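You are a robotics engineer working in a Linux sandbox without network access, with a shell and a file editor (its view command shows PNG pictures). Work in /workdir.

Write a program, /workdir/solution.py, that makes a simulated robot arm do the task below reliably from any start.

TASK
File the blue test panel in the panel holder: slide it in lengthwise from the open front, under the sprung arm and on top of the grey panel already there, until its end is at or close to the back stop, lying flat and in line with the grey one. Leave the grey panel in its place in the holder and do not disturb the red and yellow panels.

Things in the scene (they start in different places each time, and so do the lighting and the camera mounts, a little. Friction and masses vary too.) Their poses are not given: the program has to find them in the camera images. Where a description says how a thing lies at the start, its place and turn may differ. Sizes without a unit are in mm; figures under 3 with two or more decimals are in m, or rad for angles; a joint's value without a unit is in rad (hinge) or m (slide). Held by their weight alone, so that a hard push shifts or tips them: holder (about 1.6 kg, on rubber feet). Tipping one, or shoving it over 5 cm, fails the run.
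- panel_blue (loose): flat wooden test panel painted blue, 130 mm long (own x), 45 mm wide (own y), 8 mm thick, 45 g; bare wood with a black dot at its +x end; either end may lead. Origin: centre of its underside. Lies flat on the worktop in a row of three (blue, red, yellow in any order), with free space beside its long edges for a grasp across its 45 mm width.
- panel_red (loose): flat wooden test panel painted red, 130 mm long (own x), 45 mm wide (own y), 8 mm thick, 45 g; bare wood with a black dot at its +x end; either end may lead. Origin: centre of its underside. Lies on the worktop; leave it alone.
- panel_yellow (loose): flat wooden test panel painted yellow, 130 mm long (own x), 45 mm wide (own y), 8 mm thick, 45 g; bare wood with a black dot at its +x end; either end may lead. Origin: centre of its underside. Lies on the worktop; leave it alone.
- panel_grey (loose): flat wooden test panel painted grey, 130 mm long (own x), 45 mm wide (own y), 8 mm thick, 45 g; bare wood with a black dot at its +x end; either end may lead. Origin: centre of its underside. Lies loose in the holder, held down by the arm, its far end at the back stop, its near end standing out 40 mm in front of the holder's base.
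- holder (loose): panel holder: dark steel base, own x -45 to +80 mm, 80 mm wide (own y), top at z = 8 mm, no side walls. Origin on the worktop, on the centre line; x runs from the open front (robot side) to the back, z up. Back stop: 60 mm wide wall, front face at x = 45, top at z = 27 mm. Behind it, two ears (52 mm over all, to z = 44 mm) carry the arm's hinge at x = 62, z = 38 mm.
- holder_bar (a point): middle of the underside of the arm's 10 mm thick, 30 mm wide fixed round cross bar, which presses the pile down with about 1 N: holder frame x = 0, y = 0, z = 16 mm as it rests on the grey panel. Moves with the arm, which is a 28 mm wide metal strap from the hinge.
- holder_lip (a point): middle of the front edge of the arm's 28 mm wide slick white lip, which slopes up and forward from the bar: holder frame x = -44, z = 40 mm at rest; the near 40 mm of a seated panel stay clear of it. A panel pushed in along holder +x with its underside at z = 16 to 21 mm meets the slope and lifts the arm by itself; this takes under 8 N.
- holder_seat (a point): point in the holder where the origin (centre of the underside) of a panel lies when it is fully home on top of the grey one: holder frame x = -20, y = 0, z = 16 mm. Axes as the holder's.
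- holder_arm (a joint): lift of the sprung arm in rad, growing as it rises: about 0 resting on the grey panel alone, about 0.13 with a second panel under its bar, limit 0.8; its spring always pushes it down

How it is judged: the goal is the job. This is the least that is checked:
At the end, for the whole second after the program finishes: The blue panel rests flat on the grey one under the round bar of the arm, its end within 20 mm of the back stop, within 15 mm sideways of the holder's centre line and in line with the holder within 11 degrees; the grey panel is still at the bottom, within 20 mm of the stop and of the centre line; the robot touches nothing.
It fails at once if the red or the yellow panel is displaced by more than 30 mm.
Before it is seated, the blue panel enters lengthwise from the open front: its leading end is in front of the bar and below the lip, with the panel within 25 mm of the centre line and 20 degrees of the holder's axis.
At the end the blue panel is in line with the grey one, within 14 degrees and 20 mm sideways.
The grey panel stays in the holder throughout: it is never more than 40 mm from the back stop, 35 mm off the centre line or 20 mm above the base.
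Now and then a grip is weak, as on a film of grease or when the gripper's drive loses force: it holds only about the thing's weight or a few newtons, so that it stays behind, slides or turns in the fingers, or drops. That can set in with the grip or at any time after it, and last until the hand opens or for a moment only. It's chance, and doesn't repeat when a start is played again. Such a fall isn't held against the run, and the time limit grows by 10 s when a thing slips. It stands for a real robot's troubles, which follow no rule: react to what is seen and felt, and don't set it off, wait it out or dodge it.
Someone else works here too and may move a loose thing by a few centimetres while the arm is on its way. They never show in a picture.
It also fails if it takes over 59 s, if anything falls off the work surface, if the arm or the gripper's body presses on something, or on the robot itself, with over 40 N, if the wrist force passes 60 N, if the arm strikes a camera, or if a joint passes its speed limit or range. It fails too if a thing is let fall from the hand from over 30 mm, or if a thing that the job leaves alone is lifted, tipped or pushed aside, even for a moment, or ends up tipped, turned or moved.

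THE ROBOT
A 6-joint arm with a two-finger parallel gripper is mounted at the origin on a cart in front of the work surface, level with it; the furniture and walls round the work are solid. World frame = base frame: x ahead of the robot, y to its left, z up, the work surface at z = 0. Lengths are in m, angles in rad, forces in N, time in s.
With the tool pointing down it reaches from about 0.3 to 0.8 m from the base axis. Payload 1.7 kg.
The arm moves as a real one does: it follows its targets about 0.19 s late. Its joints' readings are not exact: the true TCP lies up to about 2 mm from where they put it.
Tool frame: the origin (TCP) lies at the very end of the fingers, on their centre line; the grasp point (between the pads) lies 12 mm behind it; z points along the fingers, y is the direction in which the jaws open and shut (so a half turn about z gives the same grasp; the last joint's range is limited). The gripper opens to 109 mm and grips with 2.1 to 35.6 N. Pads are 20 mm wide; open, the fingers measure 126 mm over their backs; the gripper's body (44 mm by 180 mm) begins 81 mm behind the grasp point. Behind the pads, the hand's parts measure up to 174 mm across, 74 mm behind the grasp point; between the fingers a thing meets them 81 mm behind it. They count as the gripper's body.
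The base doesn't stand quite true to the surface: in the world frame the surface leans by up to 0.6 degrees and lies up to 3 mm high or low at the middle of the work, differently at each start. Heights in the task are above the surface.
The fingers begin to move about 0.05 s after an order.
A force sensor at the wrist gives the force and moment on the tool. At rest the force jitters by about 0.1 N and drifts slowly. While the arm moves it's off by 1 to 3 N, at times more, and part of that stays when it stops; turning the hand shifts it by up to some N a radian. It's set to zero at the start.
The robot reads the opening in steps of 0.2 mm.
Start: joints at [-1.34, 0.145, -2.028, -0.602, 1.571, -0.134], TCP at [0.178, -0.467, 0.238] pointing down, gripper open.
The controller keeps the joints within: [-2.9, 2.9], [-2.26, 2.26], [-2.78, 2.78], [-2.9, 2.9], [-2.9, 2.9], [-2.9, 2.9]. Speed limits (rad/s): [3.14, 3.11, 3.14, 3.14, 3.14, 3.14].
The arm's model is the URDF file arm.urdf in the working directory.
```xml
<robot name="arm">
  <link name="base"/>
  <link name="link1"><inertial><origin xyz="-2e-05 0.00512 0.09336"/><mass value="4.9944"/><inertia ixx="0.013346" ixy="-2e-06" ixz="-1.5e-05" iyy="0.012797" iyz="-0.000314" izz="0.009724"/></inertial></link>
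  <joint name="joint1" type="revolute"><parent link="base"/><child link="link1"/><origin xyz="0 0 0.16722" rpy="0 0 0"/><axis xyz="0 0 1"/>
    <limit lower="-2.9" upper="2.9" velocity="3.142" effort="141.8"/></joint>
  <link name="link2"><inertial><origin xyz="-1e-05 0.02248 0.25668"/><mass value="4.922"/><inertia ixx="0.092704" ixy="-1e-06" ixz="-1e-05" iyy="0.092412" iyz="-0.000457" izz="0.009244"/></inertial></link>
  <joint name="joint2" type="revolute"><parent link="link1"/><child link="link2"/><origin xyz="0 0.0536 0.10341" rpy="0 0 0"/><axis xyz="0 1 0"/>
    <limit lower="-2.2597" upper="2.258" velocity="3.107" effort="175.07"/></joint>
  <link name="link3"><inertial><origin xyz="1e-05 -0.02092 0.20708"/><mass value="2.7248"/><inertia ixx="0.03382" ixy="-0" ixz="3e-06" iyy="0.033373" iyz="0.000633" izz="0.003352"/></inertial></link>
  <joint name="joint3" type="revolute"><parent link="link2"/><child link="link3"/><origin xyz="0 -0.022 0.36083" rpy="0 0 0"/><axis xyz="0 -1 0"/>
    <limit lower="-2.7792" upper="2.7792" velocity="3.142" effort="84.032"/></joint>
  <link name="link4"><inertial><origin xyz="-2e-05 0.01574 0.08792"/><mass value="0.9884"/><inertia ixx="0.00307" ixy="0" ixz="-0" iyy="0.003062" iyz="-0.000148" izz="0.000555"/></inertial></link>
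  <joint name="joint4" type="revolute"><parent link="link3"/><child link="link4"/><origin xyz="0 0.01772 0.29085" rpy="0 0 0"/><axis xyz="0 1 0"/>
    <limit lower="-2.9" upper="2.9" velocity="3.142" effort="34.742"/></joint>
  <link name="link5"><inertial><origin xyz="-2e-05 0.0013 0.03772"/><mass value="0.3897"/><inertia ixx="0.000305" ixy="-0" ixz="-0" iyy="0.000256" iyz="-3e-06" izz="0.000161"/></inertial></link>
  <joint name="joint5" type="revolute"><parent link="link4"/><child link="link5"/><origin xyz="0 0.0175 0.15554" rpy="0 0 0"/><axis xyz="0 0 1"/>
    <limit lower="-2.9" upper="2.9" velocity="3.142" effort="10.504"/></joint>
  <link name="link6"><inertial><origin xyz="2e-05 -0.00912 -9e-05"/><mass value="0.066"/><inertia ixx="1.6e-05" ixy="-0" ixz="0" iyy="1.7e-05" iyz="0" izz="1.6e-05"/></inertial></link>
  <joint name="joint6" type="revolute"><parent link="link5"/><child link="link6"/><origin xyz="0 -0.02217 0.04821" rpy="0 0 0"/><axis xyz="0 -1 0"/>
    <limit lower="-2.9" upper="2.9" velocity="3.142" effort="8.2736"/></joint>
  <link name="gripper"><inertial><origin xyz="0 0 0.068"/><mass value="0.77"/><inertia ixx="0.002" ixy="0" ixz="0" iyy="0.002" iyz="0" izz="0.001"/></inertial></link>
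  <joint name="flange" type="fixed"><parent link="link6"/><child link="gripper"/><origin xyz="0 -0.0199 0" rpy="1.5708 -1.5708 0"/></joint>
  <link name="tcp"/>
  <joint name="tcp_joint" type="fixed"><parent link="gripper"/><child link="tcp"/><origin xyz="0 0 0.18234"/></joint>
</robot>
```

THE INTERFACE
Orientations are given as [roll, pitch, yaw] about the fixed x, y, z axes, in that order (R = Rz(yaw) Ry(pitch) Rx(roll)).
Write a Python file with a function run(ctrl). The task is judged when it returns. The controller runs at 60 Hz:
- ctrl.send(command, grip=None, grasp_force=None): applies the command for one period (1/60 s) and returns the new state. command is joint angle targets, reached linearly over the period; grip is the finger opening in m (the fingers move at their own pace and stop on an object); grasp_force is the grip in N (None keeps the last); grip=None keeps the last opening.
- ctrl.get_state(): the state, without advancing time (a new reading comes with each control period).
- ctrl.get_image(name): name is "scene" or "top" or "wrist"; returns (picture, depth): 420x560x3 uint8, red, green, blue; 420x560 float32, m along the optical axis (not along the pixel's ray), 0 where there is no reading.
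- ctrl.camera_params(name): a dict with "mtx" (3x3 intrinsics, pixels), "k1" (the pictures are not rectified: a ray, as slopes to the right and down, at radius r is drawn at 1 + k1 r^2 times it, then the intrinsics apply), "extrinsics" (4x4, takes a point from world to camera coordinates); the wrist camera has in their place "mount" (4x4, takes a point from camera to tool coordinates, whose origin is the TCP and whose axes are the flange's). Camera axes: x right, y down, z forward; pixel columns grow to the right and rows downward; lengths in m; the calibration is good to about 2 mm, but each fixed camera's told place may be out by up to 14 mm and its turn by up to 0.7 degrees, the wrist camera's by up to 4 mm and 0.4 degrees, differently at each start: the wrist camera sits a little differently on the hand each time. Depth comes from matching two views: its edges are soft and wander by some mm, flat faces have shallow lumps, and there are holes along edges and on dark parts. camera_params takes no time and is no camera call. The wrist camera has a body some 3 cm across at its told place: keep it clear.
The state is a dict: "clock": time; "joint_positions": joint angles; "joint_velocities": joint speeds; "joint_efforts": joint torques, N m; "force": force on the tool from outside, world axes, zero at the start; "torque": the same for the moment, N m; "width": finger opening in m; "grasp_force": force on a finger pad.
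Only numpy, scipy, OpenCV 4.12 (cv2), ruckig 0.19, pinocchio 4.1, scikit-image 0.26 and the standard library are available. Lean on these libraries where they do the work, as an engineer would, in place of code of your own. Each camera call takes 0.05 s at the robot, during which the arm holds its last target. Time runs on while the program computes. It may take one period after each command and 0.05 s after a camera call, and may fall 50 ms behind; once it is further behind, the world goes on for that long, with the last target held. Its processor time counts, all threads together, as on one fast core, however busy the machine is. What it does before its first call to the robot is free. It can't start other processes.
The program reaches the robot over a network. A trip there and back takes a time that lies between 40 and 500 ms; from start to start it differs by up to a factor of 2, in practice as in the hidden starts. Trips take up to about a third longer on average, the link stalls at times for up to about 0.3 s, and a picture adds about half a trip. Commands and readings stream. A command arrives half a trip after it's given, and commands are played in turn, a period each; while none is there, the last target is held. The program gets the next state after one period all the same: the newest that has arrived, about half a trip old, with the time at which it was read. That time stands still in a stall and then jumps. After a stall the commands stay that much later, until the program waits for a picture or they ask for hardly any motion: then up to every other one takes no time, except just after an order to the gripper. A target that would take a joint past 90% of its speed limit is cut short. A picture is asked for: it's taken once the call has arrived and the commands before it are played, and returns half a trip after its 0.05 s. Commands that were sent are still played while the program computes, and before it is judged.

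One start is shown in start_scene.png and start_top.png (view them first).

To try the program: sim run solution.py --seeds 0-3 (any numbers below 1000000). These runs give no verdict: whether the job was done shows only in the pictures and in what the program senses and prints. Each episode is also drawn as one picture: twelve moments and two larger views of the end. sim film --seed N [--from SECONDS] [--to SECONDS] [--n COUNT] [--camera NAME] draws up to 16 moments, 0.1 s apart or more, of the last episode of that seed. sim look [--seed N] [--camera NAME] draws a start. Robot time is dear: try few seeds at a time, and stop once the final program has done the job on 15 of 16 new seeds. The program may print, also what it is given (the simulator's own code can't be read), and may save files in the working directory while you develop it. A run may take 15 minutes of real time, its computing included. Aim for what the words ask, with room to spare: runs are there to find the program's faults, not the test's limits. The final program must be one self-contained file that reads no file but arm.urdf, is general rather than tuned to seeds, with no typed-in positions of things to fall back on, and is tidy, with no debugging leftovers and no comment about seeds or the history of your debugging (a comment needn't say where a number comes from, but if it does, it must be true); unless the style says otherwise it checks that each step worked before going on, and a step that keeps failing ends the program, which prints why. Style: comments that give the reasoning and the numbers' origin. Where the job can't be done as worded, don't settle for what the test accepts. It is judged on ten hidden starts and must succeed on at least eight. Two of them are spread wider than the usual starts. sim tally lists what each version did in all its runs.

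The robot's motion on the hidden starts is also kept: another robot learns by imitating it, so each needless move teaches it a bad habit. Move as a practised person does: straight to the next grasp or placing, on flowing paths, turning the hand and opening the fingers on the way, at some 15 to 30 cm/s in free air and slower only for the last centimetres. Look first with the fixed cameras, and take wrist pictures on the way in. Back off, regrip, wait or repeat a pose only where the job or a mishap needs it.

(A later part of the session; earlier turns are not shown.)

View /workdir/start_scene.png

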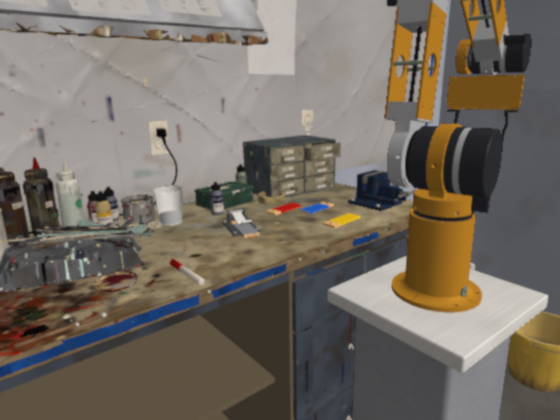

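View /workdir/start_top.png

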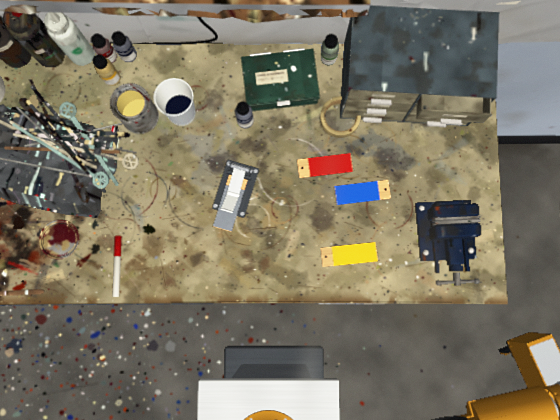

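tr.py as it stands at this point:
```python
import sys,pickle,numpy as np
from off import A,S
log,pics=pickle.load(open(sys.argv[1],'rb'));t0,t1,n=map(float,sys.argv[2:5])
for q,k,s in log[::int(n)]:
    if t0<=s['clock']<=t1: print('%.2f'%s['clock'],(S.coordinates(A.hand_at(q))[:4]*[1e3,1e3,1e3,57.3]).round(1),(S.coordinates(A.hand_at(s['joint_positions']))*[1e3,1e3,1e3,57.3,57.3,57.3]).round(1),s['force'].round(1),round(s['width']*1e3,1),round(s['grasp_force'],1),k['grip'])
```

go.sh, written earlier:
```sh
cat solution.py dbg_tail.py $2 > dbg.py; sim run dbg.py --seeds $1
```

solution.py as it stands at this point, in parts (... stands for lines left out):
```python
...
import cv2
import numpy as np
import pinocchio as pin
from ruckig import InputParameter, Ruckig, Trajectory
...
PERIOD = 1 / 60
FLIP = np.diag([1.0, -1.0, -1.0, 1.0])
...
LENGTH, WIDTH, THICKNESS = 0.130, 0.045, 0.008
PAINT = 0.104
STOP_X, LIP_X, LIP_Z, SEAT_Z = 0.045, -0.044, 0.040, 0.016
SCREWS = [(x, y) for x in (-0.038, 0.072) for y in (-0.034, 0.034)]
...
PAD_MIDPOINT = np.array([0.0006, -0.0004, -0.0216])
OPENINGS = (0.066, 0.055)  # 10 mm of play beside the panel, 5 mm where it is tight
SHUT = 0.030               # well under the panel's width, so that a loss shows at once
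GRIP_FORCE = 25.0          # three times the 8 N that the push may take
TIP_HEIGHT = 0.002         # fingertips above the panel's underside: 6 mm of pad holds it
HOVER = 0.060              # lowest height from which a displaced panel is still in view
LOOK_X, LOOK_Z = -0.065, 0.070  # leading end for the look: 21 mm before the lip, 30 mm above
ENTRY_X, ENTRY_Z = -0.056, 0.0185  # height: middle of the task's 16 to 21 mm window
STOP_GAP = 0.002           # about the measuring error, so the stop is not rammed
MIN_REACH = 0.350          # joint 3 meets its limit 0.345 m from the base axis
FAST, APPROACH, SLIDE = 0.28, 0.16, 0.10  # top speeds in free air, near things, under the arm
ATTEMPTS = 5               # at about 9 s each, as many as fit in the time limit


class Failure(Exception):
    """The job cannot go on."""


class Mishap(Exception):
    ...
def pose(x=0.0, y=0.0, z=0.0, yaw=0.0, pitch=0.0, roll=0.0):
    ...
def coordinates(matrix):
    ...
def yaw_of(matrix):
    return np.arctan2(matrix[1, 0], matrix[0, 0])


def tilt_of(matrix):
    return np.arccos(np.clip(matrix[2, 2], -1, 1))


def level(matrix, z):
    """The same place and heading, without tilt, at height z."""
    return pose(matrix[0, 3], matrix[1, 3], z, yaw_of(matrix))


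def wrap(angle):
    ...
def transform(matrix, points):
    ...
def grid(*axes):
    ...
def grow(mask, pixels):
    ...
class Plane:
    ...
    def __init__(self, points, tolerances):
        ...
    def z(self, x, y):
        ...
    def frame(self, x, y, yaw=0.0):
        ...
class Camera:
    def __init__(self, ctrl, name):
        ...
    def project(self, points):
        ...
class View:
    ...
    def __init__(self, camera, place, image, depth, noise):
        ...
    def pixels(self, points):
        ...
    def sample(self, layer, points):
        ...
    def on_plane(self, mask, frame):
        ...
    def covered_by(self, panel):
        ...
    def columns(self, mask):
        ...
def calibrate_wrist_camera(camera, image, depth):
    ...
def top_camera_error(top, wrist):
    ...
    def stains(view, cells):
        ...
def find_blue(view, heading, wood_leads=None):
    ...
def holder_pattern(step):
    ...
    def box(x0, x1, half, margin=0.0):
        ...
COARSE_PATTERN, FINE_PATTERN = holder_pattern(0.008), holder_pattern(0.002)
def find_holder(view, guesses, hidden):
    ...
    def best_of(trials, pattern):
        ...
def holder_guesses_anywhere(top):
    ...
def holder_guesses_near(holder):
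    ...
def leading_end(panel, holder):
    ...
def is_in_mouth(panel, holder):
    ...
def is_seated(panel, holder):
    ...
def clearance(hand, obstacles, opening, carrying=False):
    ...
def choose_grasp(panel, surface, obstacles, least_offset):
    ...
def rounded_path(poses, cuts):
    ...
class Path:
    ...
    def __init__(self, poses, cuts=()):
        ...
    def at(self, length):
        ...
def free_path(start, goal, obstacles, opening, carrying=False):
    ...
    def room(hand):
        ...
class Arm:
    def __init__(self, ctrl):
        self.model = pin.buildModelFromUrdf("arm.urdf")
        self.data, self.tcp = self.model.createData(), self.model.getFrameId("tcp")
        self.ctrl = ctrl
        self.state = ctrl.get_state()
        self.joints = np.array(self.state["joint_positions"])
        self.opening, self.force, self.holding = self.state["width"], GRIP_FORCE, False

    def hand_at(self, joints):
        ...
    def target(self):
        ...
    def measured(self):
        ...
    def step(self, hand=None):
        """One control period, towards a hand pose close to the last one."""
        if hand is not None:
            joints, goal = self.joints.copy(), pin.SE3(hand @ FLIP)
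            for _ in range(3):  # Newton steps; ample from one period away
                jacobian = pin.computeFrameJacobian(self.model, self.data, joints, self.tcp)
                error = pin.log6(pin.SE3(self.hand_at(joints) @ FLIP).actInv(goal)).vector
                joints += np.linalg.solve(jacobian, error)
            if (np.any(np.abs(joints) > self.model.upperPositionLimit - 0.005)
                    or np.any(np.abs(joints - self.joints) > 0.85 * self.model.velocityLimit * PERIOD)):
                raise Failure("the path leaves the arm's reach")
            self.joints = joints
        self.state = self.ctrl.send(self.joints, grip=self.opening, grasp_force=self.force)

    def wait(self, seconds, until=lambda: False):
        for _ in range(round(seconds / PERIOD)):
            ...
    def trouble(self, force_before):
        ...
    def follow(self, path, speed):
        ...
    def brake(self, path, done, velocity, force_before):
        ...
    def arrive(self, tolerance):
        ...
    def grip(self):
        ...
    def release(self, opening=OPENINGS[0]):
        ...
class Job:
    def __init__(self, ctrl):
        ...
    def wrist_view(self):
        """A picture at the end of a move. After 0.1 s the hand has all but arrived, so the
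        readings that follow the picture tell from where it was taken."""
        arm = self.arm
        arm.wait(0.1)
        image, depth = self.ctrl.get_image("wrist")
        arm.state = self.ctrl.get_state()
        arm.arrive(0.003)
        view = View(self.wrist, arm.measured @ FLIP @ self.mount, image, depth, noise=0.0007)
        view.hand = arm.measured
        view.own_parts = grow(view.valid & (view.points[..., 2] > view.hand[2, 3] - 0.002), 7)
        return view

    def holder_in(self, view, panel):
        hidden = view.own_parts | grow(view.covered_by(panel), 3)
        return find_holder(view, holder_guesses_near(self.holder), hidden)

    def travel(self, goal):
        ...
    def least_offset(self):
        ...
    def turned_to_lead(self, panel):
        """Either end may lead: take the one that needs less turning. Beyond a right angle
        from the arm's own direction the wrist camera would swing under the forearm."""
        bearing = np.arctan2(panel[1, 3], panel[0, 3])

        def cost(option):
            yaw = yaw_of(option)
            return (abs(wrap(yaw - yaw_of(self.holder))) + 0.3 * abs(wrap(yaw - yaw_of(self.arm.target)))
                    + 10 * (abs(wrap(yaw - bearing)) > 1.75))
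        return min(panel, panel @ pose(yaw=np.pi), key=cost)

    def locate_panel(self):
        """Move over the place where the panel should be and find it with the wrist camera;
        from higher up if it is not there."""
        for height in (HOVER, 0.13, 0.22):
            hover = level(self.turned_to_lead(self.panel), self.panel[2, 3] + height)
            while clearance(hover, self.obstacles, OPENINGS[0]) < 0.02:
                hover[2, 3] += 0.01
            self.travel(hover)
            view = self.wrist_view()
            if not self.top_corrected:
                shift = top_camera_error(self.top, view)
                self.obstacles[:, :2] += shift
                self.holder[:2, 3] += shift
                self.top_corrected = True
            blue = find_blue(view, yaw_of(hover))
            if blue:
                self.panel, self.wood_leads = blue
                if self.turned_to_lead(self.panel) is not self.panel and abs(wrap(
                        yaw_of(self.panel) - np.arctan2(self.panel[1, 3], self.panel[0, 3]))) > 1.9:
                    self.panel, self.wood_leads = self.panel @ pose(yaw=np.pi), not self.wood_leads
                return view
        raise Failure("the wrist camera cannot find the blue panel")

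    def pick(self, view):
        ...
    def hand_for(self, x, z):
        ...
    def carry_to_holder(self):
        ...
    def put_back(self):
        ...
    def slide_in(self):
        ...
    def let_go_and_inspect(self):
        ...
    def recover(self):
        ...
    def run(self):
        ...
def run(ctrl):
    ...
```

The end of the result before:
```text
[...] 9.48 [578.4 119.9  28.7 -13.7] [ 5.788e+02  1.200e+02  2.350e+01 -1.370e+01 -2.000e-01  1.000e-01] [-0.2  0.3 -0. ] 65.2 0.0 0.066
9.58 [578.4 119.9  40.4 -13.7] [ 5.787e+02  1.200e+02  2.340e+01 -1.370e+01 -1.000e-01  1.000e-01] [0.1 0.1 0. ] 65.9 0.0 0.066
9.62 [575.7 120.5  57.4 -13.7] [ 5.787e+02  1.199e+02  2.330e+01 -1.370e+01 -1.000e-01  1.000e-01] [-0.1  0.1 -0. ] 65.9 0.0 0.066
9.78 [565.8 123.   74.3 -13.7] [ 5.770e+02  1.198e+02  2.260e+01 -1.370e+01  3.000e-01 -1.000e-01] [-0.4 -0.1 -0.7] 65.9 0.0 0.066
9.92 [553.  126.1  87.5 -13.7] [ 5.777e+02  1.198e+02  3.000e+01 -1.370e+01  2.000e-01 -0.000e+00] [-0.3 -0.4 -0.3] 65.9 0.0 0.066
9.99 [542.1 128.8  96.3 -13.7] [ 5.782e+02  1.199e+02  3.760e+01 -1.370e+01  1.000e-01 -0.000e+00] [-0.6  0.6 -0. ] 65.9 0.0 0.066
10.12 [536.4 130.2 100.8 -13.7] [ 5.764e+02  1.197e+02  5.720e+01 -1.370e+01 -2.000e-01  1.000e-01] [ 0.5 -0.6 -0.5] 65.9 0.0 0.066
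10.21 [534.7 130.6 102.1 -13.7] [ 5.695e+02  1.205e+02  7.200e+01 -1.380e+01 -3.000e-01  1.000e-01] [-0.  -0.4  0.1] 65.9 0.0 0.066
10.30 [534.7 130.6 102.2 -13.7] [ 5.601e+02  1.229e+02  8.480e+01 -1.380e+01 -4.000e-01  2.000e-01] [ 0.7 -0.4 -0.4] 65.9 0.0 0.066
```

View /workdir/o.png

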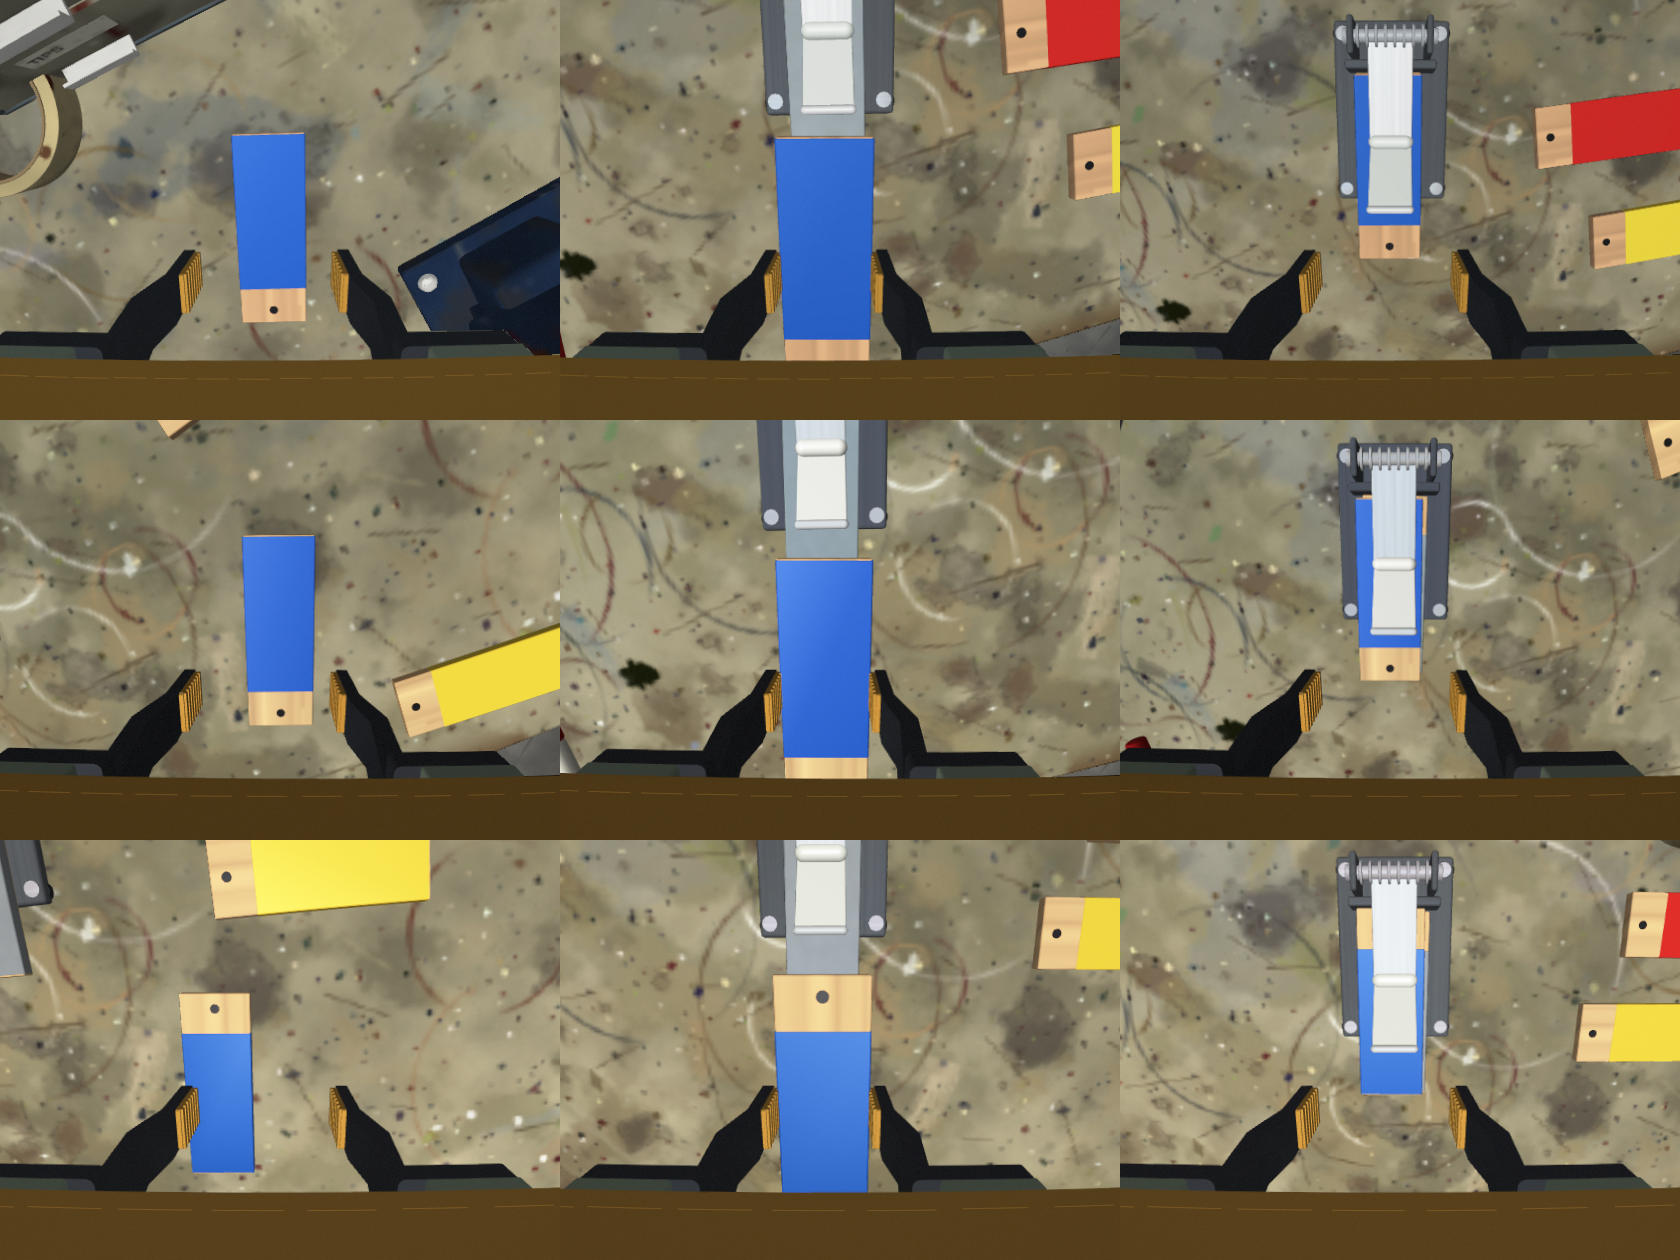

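```bash
cd /workdir; cat > lag.py <<'E'
import pickle,glob,numpy as np
from scipy.optimize import least_squares
from scipy.signal import lfilter
for f in sorted(glob.glob('data/q_*.pkl')):
    pics,log,_,_=pickle.load(open(f,'rb'))
    for a,b in (('w0','hov_moving'),('hov','look'),('look','above')):
        L=log[pics[a][4]:pics[b][4]];c=np.array([l[0] for l in L]);t=np.array([l[2-1]['clock'] for l in L])-pics[a][3]['clock'];m=np.array([l[1]['joint_positions'] for l in L])
        def res(p):
            y=c-c[0]
            for tau in p[1:]: k=np.exp(-1/60/abs(tau));y=lfilter([1-k],[1,-k],y,axis=0)
            return np.concatenate([np.interp(t-p[0],np.arange(len(c))/60,y[:,j])+c[0,j]-m[:,j] for j in (0,5)])
        r=least_squares(res,[.2,.08,.03]);print(r.x.round(3),np.std(r.fun).round(5),'pic',round(pics[b][3]['clock']-pics[b][2]['clock'],3))
E
python lag.py; python tr.py data/r_213518609.pkl 6.6 7.6 2
```

```text
[0.226 0.072 0.072] 0.00095 pic 0.208
[0.235 0.107 0.001] 0.00093 pic 0.208
[0.197 0.079 0.078] 0.0003 pic 0.208
[0.258 0.104 0.008] 0.0014 pic 0.267
[0.328 0.108 0.   ] 0.00023 pic 0.292
[0.188 0.085 0.085] 0.00025 pic 0.292
[ 0.292  0.121 -0.036] 0.00109 pic 0.35
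[0.272 0.095 0.095] 0.00235 pic 0.308
[0.298 0.081 0.081] 0.0008 pic 0.4
6.62 [472.5  70.6  72.  -17.8] [ 5.059e+02 -5.500e+00  7.250e+01 -1.970e+01  0.000e+00  1.000e-01] [-1.3 -0.2 -0.2] 44.5 25.0 0.03
6.66 [470.1  76.4  72.  -17.7] [ 5.024e+02  3.100e+00  7.250e+01 -1.950e+01  0.000e+00  1.000e-01] [ 0.9 -0.3 -0.5] 44.5 25.0 0.03
6.68 [467.9  81.6  72.  -17.6] [ 4.997e+02  9.600e+00  7.250e+01 -1.940e+01  0.000e+00  1.000e-01] [ 0.9 -0.5  0.4] 44.5 25.0 0.03
6.72 [466.1  86.   72.  -17.5] [ 4.962e+02  1.810e+01  7.250e+01 -1.920e+01  0.000e+00  1.000e-01] [ 0.  -0.9  0.6] 44.5 25.0 0.03
6.74 [464.5  89.7  72.  -17.4] [ 4.936e+02  2.440e+01  7.250e+01 -1.900e+01  0.000e+00  1.000e-01] [-0.9 -0.4  0. ] 44.5 25.0 0.03
6.79 [463.3  92.7  72.  -17.3] [ 4.885e+02  3.670e+01  7.250e+01 -1.870e+01  0.000e+00  1.000e-01] [-1.  -0.6 -0.8] 44.5 25.0 0.03
6.83 [462.3  95.   72.  -17.3] [ 4.853e+02  4.450e+01  7.250e+01 -1.850e+01  0.000e+00  1.000e-01] [-0.  -0.4 -0.2] 44.5 25.0 0.03
6.85 [461.6  96.6  72.  -17.2] [ 4.829e+02  5.000e+01  7.250e+01 -1.840e+01  0.000e+00  1.000e-01] [ 0.1 -0.1  0.7] 44.5 25.0 0.03
6.88 [461.2  97.6  72.  -17.2] [ 4.80e+02  5.70e+01  7.25e+01 -1.82e+01  0.00e+00  1.00e-01] [-0.3  0.1  1. ] 44.5 25.0 0.03
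6.92 [460.9  98.2  72.  -17.2] [ 4.766e+02  6.500e+01  7.250e+01 -1.800e+01  0.000e+00  1.000e-01] [-2.   0.6  0.5] 44.5 25.0 0.03
6.97 [460.8  98.5  72.  -17.2] [ 4.736e+02  7.210e+01  7.250e+01 -1.780e+01  0.000e+00  1.000e-01] [-1.1  0.2 -0.2] 44.5 25.0 0.03
6.98 [460.8  98.6  72.  -17.2] [ 4.725e+02  7.470e+01  7.250e+01 -1.770e+01  0.000e+00  1.000e-01] [-0.8  0.4  0. ] 44.5 25.0 0.03
7.00 [460.8  98.6  72.  -17.2] [ 4.715e+02  7.700e+01  7.250e+01 -1.770e+01  0.000e+00  1.000e-01] [-1.   0.4 -0.1] 44.5 25.0 0.03
7.07 [460.8  98.6  72.  -17.2] [ 4.68e+02  8.50e+01  7.26e+01 -1.75e+01  0.00e+00  1.00e-01] [-1.3  0.1  0.1] 44.5 25.0 0.03
7.08 [460.8  98.6  72.  -17.2] [ 4.673e+02  8.660e+01  7.260e+01 -1.750e+01  0.000e+00  1.000e-01] [-0.8  0.3 -0.1] 44.5 25.0 0.03
7.12 [460.8  98.6  72.  -17.2] [ 4.659e+02  8.940e+01  7.250e+01 -1.740e+01 -0.000e+00  1.000e-01] [-1.3  0.7  0.1] 44.5 25.0 0.03
7.46 [460.8  98.6  72.  -17.2] [461.3  97.7  72.  -17.2   0.    0. ] [-0.9 -0.1 -0.4] 44.5 25.0 0.03
7.48 [460.8  98.6  71.8 -17.2] [461.2  97.8  72.  -17.2   0.    0. ] [-0.7 -0.1 -0.5] 44.5 25.0 0.03
7.52 [460.8  98.5  71.4 -17.2] [461.1  97.9  72.  -17.2   0.    0. ] [-0.7 -0.3 -0.5] 44.5 25.0 0.03
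7.57 [460.8  98.5  70.6 -17.2] [461.1  98.1  72.  -17.2   0.    0. ] [-0.7 -0.2 -0.5] 44.5 25.0 0.03
7.59 [460.9  98.3  69.3 -17.1] [461.   98.1  72.  -17.2   0.    0. ] [-0.7 -0.2 -0.5] 44.5 25.0 0.03
```

```bash
cd /workdir; python - <<'E'
s=open('solution.py').read()
def R(a,b):
    global s
    assert s.count(a)==1,a; s=s.replace(a,b)
R("""        self.opening, self.force, self.holding =""","""        self.lag_stages = np.array([self.joints, self.joints])
        self.opening, self.force, self.holding =""")
R("""            self.joints = joints
        self.state""","""            self.joints = joints
        blend = 1 - np.exp(-PERIOD / LAG_STAGE)
        self.lag_stages[0] += blend * (self.joints - self.lag_stages[0])
        self.lag_stages[1] += blend * (self.lag_stages[0] - self.lag_stages[1])
        self.state""")
R("""ATTEMPTS = 5 ""","""LAG_STAGE = 0.085          # logged moves fit two first-order lags of about this length
ATTEMPTS = 5 """)
a=s.index('        """A picture at the end of a move.');b=s.index("        view.own_parts")
s=s[:a]+'''        """A picture at the end of a move, while the hand creeps its last millimetres."""
        arm = self.arm
        arm.wait(0.1)
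        still_to_go = arm.joints - arm.lag_stages[1]
        image, depth = self.ctrl.get_image("wrist")
        arm.state = self.ctrl.get_state()
        arm.arrive(0.003)
        # The readings are about 0.15 s younger than the picture; by the lag model the
        # hand has covered most of the rest of its way in that time.
        hand = arm.hand_at(arm.state["joint_positions"] - 0.85 * still_to_go)
        view = View(self.wrist, hand @ FLIP @ self.mount, image, depth, noise=0.0007)
        view.hand = hand
'''+s[b:]
a=s.index('        """Either end may lead');b=s.index("    def locate_panel")
s=s[:a]+'''        """Either end may lead: take the one that needs less turning."""
        def cost(option):
            return (abs(wrap(yaw_of(option) - yaw_of(self.holder)))
                    + 0.3 * abs(wrap(yaw_of(option) - yaw_of(self.arm.target)))
                    + 10 * (twist_of(option) > MAX_TWIST - 0.2))
        return min(panel, panel @ pose(yaw=np.pi), key=cost)

'''+s[b:]
R("""                if self.turned_to_lead(self.panel) is not self.panel and abs(wrap(
                        yaw_of(self.panel) - np.arctan2(self.panel[1, 3], self.panel[0, 3]))) > 1.9:
""","""                if twist_of(self.panel) > MAX_TWIST:
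""")
R("""def level(matrix""",'''def twist_of(matrix):
    """Angle between the pose's heading and the direction in which the arm reaches to it."""
    return abs(wrap(yaw_of(matrix) - np.arctan2(matrix[1, 3], matrix[0, 3])))


def level(matrix''')
R("FAST, APPROACH,","MAX_TWIST = 1.95           # much beyond a right angle the wrist camera nears the forearm\nFAST, APPROACH,")
open('solution.py','w').write(s)
E
sh go.sh 4-11 | cut -c1-170
```

```text
seed 4: ran (19.82 s, 0.47 s of it while the program computed)
  peaks (forces smoothed over 0.04 s; joint_speed as a share of its limit): {'wrist_N': 5.79, 'joint_speed': 0.19}
  printed:
      locate_panel 0.00-3.68 dF=2.3 ([562.4, -66.5, 3.6, -49.2, 0.0, -0.4], False, 'holder', [584.3, 218.4, 0.0, -15.0])
      pick 3.68-5.08 dF=1.2 ([0.0, 0.0, -2.0], 0.04465, 25.0, 6.7)
    5.9 s: the panel slipped out of the fingers
      locate_panel 6.36-7.58 dF=1.8 ([563.4, -67.1, 4.1, -49.0, -0.0, -0.3], False, 'holder', [584.3, 218.4, 0.0, -15.0])
      pick 7.58-8.91 dF=1.9 ([0.0, 0.0, -2.0], 0.04522, 0.5, 7.1)
    9.6 s: the panel slipped out of the fingers
      locate_panel 9.96-11.03 dF=1.7 ([563.4, -66.3, 3.9, -48.8, 0.0, -0.3], False, 'holder', [584.3, 218.4, 0.0, -15.0])
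      pick 11.03-12.38 dF=1.7 ([0.0, -0.0, -2.0], 0.04446, 25.0, 6.9)
      carry_to_holder 12.38-14.76 dF=4.4 ([-0.2, 0.5, -2.4, 0.2, 0.3, -0.2], [580.3, 222.9, 2.6, -13.8, 0.2, -0.2])
      slide_in 14.76-16.81 dF=7.7 
      let_go_and_inspect 16.81-18.34 dF=3.9 ([-23.6, 2.4, 16.5, -0.2, 0.0, 0.0], [579.3, 220.9, 2.1, -13.8, 0.3, -0.3])
    panel 3.6 mm from the stop, 2.2 mm off the centre line, turned -0.2 degrees
    done: the blue panel is filed
    data/r_213592902.pkl
seed 5: ran (12.7 s, 0.43 s of it while the program computed)
  peaks (forces smoothed over 0.04 s; joint_speed as a share of its limit): {'wrist_N': 5.68, 'joint_speed': 0.3}
  printed:
      locate_panel 0.00-3.57 dF=2.8 ([398.1, -226.4, -1.2, 13.7, -0.1, 0.1], True, 'holder', [567.6, 109.6, 0.0, -8.2])
      pick 3.57-4.88 dF=1.8 ([0.0, -0.0, -2.0], 0.04522, 0.2, 1.9)
      carry_to_holder 4.88-7.34 dF=6.6 ([-2.5, 0.6, -2.5, -0.2, 0.1, 0.1], [564.6, 112.1, 1.3, -7.2, -0.0, 0.2])
      slide_in 7.34-9.54 dF=5.2 
      let_go_and_inspect 9.54-11.22 dF=2.8 ([-21.5, -0.2, 16.5, 0.1, -0.0, -0.0], [563.6, 112.6, 0.9, -7.2, -0.0, 0.3])
    panel 1.5 mm from the stop, -0.1 mm off the centre line, turned 0.1 degrees
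    done: the blue panel is filed
    data/r_213588172.pkl
seed 6: ran (12.55 s, 0.44 s of it while the program computed)
  peaks (forces smoothed over 0.04 s; joint_speed as a share of its limit): {'wrist_N': 5.81, 'joint_speed': 0.41}
  printed:
      locate_panel 0.00-3.83 dF=2.7 ([478.2, -177.9, 3.6, 52.4, 0.5, 0.3], False, 'holder', [598.8, 103.3, 0.0, -3.9])
      pick 3.83-5.10 dF=1.5 ([0.0, 0.0, -2.0], 0.04465, 25.3, 6.6)
      carry_to_holder 5.10-7.42 dF=4.5 ([-0.1, 0.5, -1.7, -0.0, 0.7, 0.0], [601.3, 104.8, 2.5, -4.3, 0.5, 0.0])
      slide_in 7.42-9.49 dF=4.5 
      let_go_and_inspect 9.49-11.11 dF=3.3 ([-22.5, 1.2, 16.6, -0.5, 0.0, 0.0], [600.3, 105.3, 3.6, -3.9, 0.4, -0.0])
    panel 2.5 mm from the stop, 0.7 mm off the centre line, turned -0.5 degrees
    done: the blue panel is filed
    data/r_213587545.pkl
seed 7: ran (16.81 s, 0.43 s of it while the program computed)
  peaks (forces smoothed over 0.04 s; joint_speed as a share of its limit): {'wrist_N': 5.3, 'joint_speed': 0.24}
  printed:
      locate_panel 0.00-3.62 dF=2.5 ([428.4, -201.0, 0.8, -4.1, -0.1, 0.1], True, 'holder', [498.9, 93.7, 0.0, -9.0])
      pick 3.62-4.99 dF=1.7 ([0.0, -0.0, -2.0], 0.04446, 25.0, 3.8)
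    5.8 s: the panel slipped out of the fingers
      locate_panel 6.30-7.62 dF=1.4 ([427.4, -200.8, 1.1, -3.7, 0.0, 0.2], True, 'holder', [498.9, 93.7, 0.0, -9.0])
      pick 7.62-9.04 dF=1.4 ([0.0, -0.0, -2.0], 0.04522, 0.5, 3.9)
      carry_to_holder 9.04-11.37 dF=5.5 ([-0.5, 0.4, -2.6, -0.1, -0.4, 0.2], [499.9, 93.7, 4.4, -9.0, -0.3, 0.3])
      slide_in 11.37-13.53 dF=6.4 
      let_go_and_inspect 13.53-15.31 dF=5.5 ([-21.4, 0.7, 16.5, -0.4, 0.0, 0.0], [495.9, 94.2, 2.6, -8.6, 0.1, 0.2])
    panel 1.4 mm from the stop, 0.2 mm off the centre line, turned -0.4 degrees
    done: the blue panel is filed
    data/r_213590971.pkl
seed 8: ran (12.94 s, 0.32 s of it while the program computed)
  peaks (forces smoothed over 0.04 s; joint_speed as a share of its limit): {'wrist_N': 3.72, 'joint_speed': 0.21}; upsets: ['panel_blue was moved 16 mm at 2.8 s']
  printed:
      locate_panel 0.00-3.62 dF=3.0 ([476.4, -97.7, 1.1, -63.2, -0.2, -0.4], True, 'holder', [511.8, 149.6, 0.0, 9.9])
      pick 3.62-5.08 dF=1.3 ([0.0, -0.0, -2.0], 0.04446, 25.0, 4.1)
      carry_to_holder 5.08-7.46 dF=3.7 ([-1.0, 0.6, -1.9, -0.1, 0.0, -0.4], [508.3, 149.1, 1.3, 10.3, 0.1, -0.4])
      slide_in 7.46-9.59 dF=6.2 
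      let_go_and_inspect 9.59-11.47 dF=3.0 ([-21.7, 0.3, 16.6, 0.1, 0.0, -0.0], [508.3, 147.6, -0.1, 10.3, 0.1, -0.4])
    panel 1.7 mm from the stop, 0.4 mm off the centre line, turned 0.1 degrees
    done: the blue panel is filed
    data/r_213595771.pkl
seed 9: ran (12.97 s, 0.42 s of it while the program computed)
  peaks (forces smoothed over 0.04 s; joint_speed as a share of its limit): {'wrist_N': 6.08, 'joint_speed': 0.17}; upsets: ['panel_blue was moved 22 mm at 2.6 s']
  printed:
      locate_panel 0.00-3.56 dF=2.1 ([521.3, -221.9, 2.8, -64.9, -0.6, -0.5], False, 'holder', [631.2, 154.9, 0.0, 9.0])
      pick 3.56-4.96 dF=1.7 ([-0.0, -0.0, -2.0], 0.044270000000000004, 25.1, 5.9)
      carry_to_holder 4.96-7.71 dF=5.0 ([-1.7, 0.5, -3.4, 0.0, 0.0, -0.4], [627.2, 158.4, 1.2, 9.5, 0.0, -0.4])
      slide_in 7.71-9.79 dF=7.1 
      let_go_and_inspect 9.79-11.49 dF=4.1 ([-22.0, 0.6, 16.4, -0.3, 0.0, 0.0], [624.7, 157.4, -0.8, 9.9, 0.3, -0.4])
    panel 2.0 mm from the stop, 0.2 mm off the centre line, turned -0.3 degrees
    done: the blue panel is filed
    data/r_213595629.pkl
seed 10: ran (13.14 s, 0.33 s of it while the program computed)
  peaks (forces smoothed over 0.04 s; joint_speed as a share of its limit): {'wrist_N': 5.98, 'joint_speed': 0.31}
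  printed:
      locate_panel 0.00-3.63 dF=2.2 ([515.8, -239.3, 3.6, 22.2, 0.3, 0.2], False, 'holder', [563.7, 86.5, 0.0, -11.6])
      pick 3.63-5.03 dF=1.3 ([-0.0, 0.0, -2.0], 0.04408, 25.0, 6.6)
      carry_to_holder 5.03-7.68 dF=4.6 ([-1.5, 0.7, -3.4, -0.1, 0.1, 0.3], [561.7, 91.0, 4.5, -12.0, 0.2, 0.2])
      slide_in 7.68-9.76 dF=6.3 
      let_go_and_inspect 9.76-11.64 dF=3.3 ([-23.5, 2.2, 16.5, -0.3, 0.0, 0.0], [562.7, 89.5, 2.9, -11.6, 0.3, 0.2])
    panel 3.5 mm from the stop, 1.8 mm off the centre line, turned -0.3 degrees
    done: the blue panel is filed
    data/r_213597771.pkl
seed 11: ran (12.84 s, 0.47 s of it while the program computed)
  peaks (forces smoothed over 0.04 s; joint_speed as a share of its limit): {'wrist_N': 4.68, 'joint_speed': 0.27}
  printed:
      locate_panel 0.00-3.67 dF=3.0 ([636.5, -251.3, 1.2, -64.2, -0.7, -0.1], True, 'holder', [520.8, 0.6, 0.0, -16.8])
      pick 3.67-5.08 dF=1.2 ([0.0, -0.0, -2.0], 0.044270000000000004, 25.1, 4.5)
      carry_to_holder 5.08-7.67 dF=4.3 ([-3.1, 0.5, -4.0, 0.1, -0.5, -0.6], [519.8, 3.6, -1.0, -16.3, -0.4, -0.6])
      slide_in 7.67-9.77 dF=5.3 
      let_go_and_inspect 9.77-11.37 dF=2.7 ([-21.7, 0.8, 16.6, -0.4, 0.0, 0.0], [517.3, 3.6, -2.7, -15.9, -0.2, -0.7])
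    panel 1.7 mm from the stop, 0.3 mm off the centre line, turned -0.4 degrees
    done: the blue panel is filed
    data/r_213599997.pkl
seed 4 drawn, picture: /workdir/pics/film_44_4.png
seed 5 drawn, picture: /workdir/pics/film_44_5.png
seed 6 drawn, picture: /workdir/pics/film_44_6.png
seed 7 drawn, picture: /workdir/pics/film_44_7.png
seed 8 drawn, picture: /workdir/pics/film_44_8.png
seed 9 drawn, picture: /workdir/pics/film_44_9.png
seed 10 drawn, picture: /workdir/pics/film_44_10.png
seed 11 drawn, picture: /workdir/pics/film_44_11.png
8 run
```

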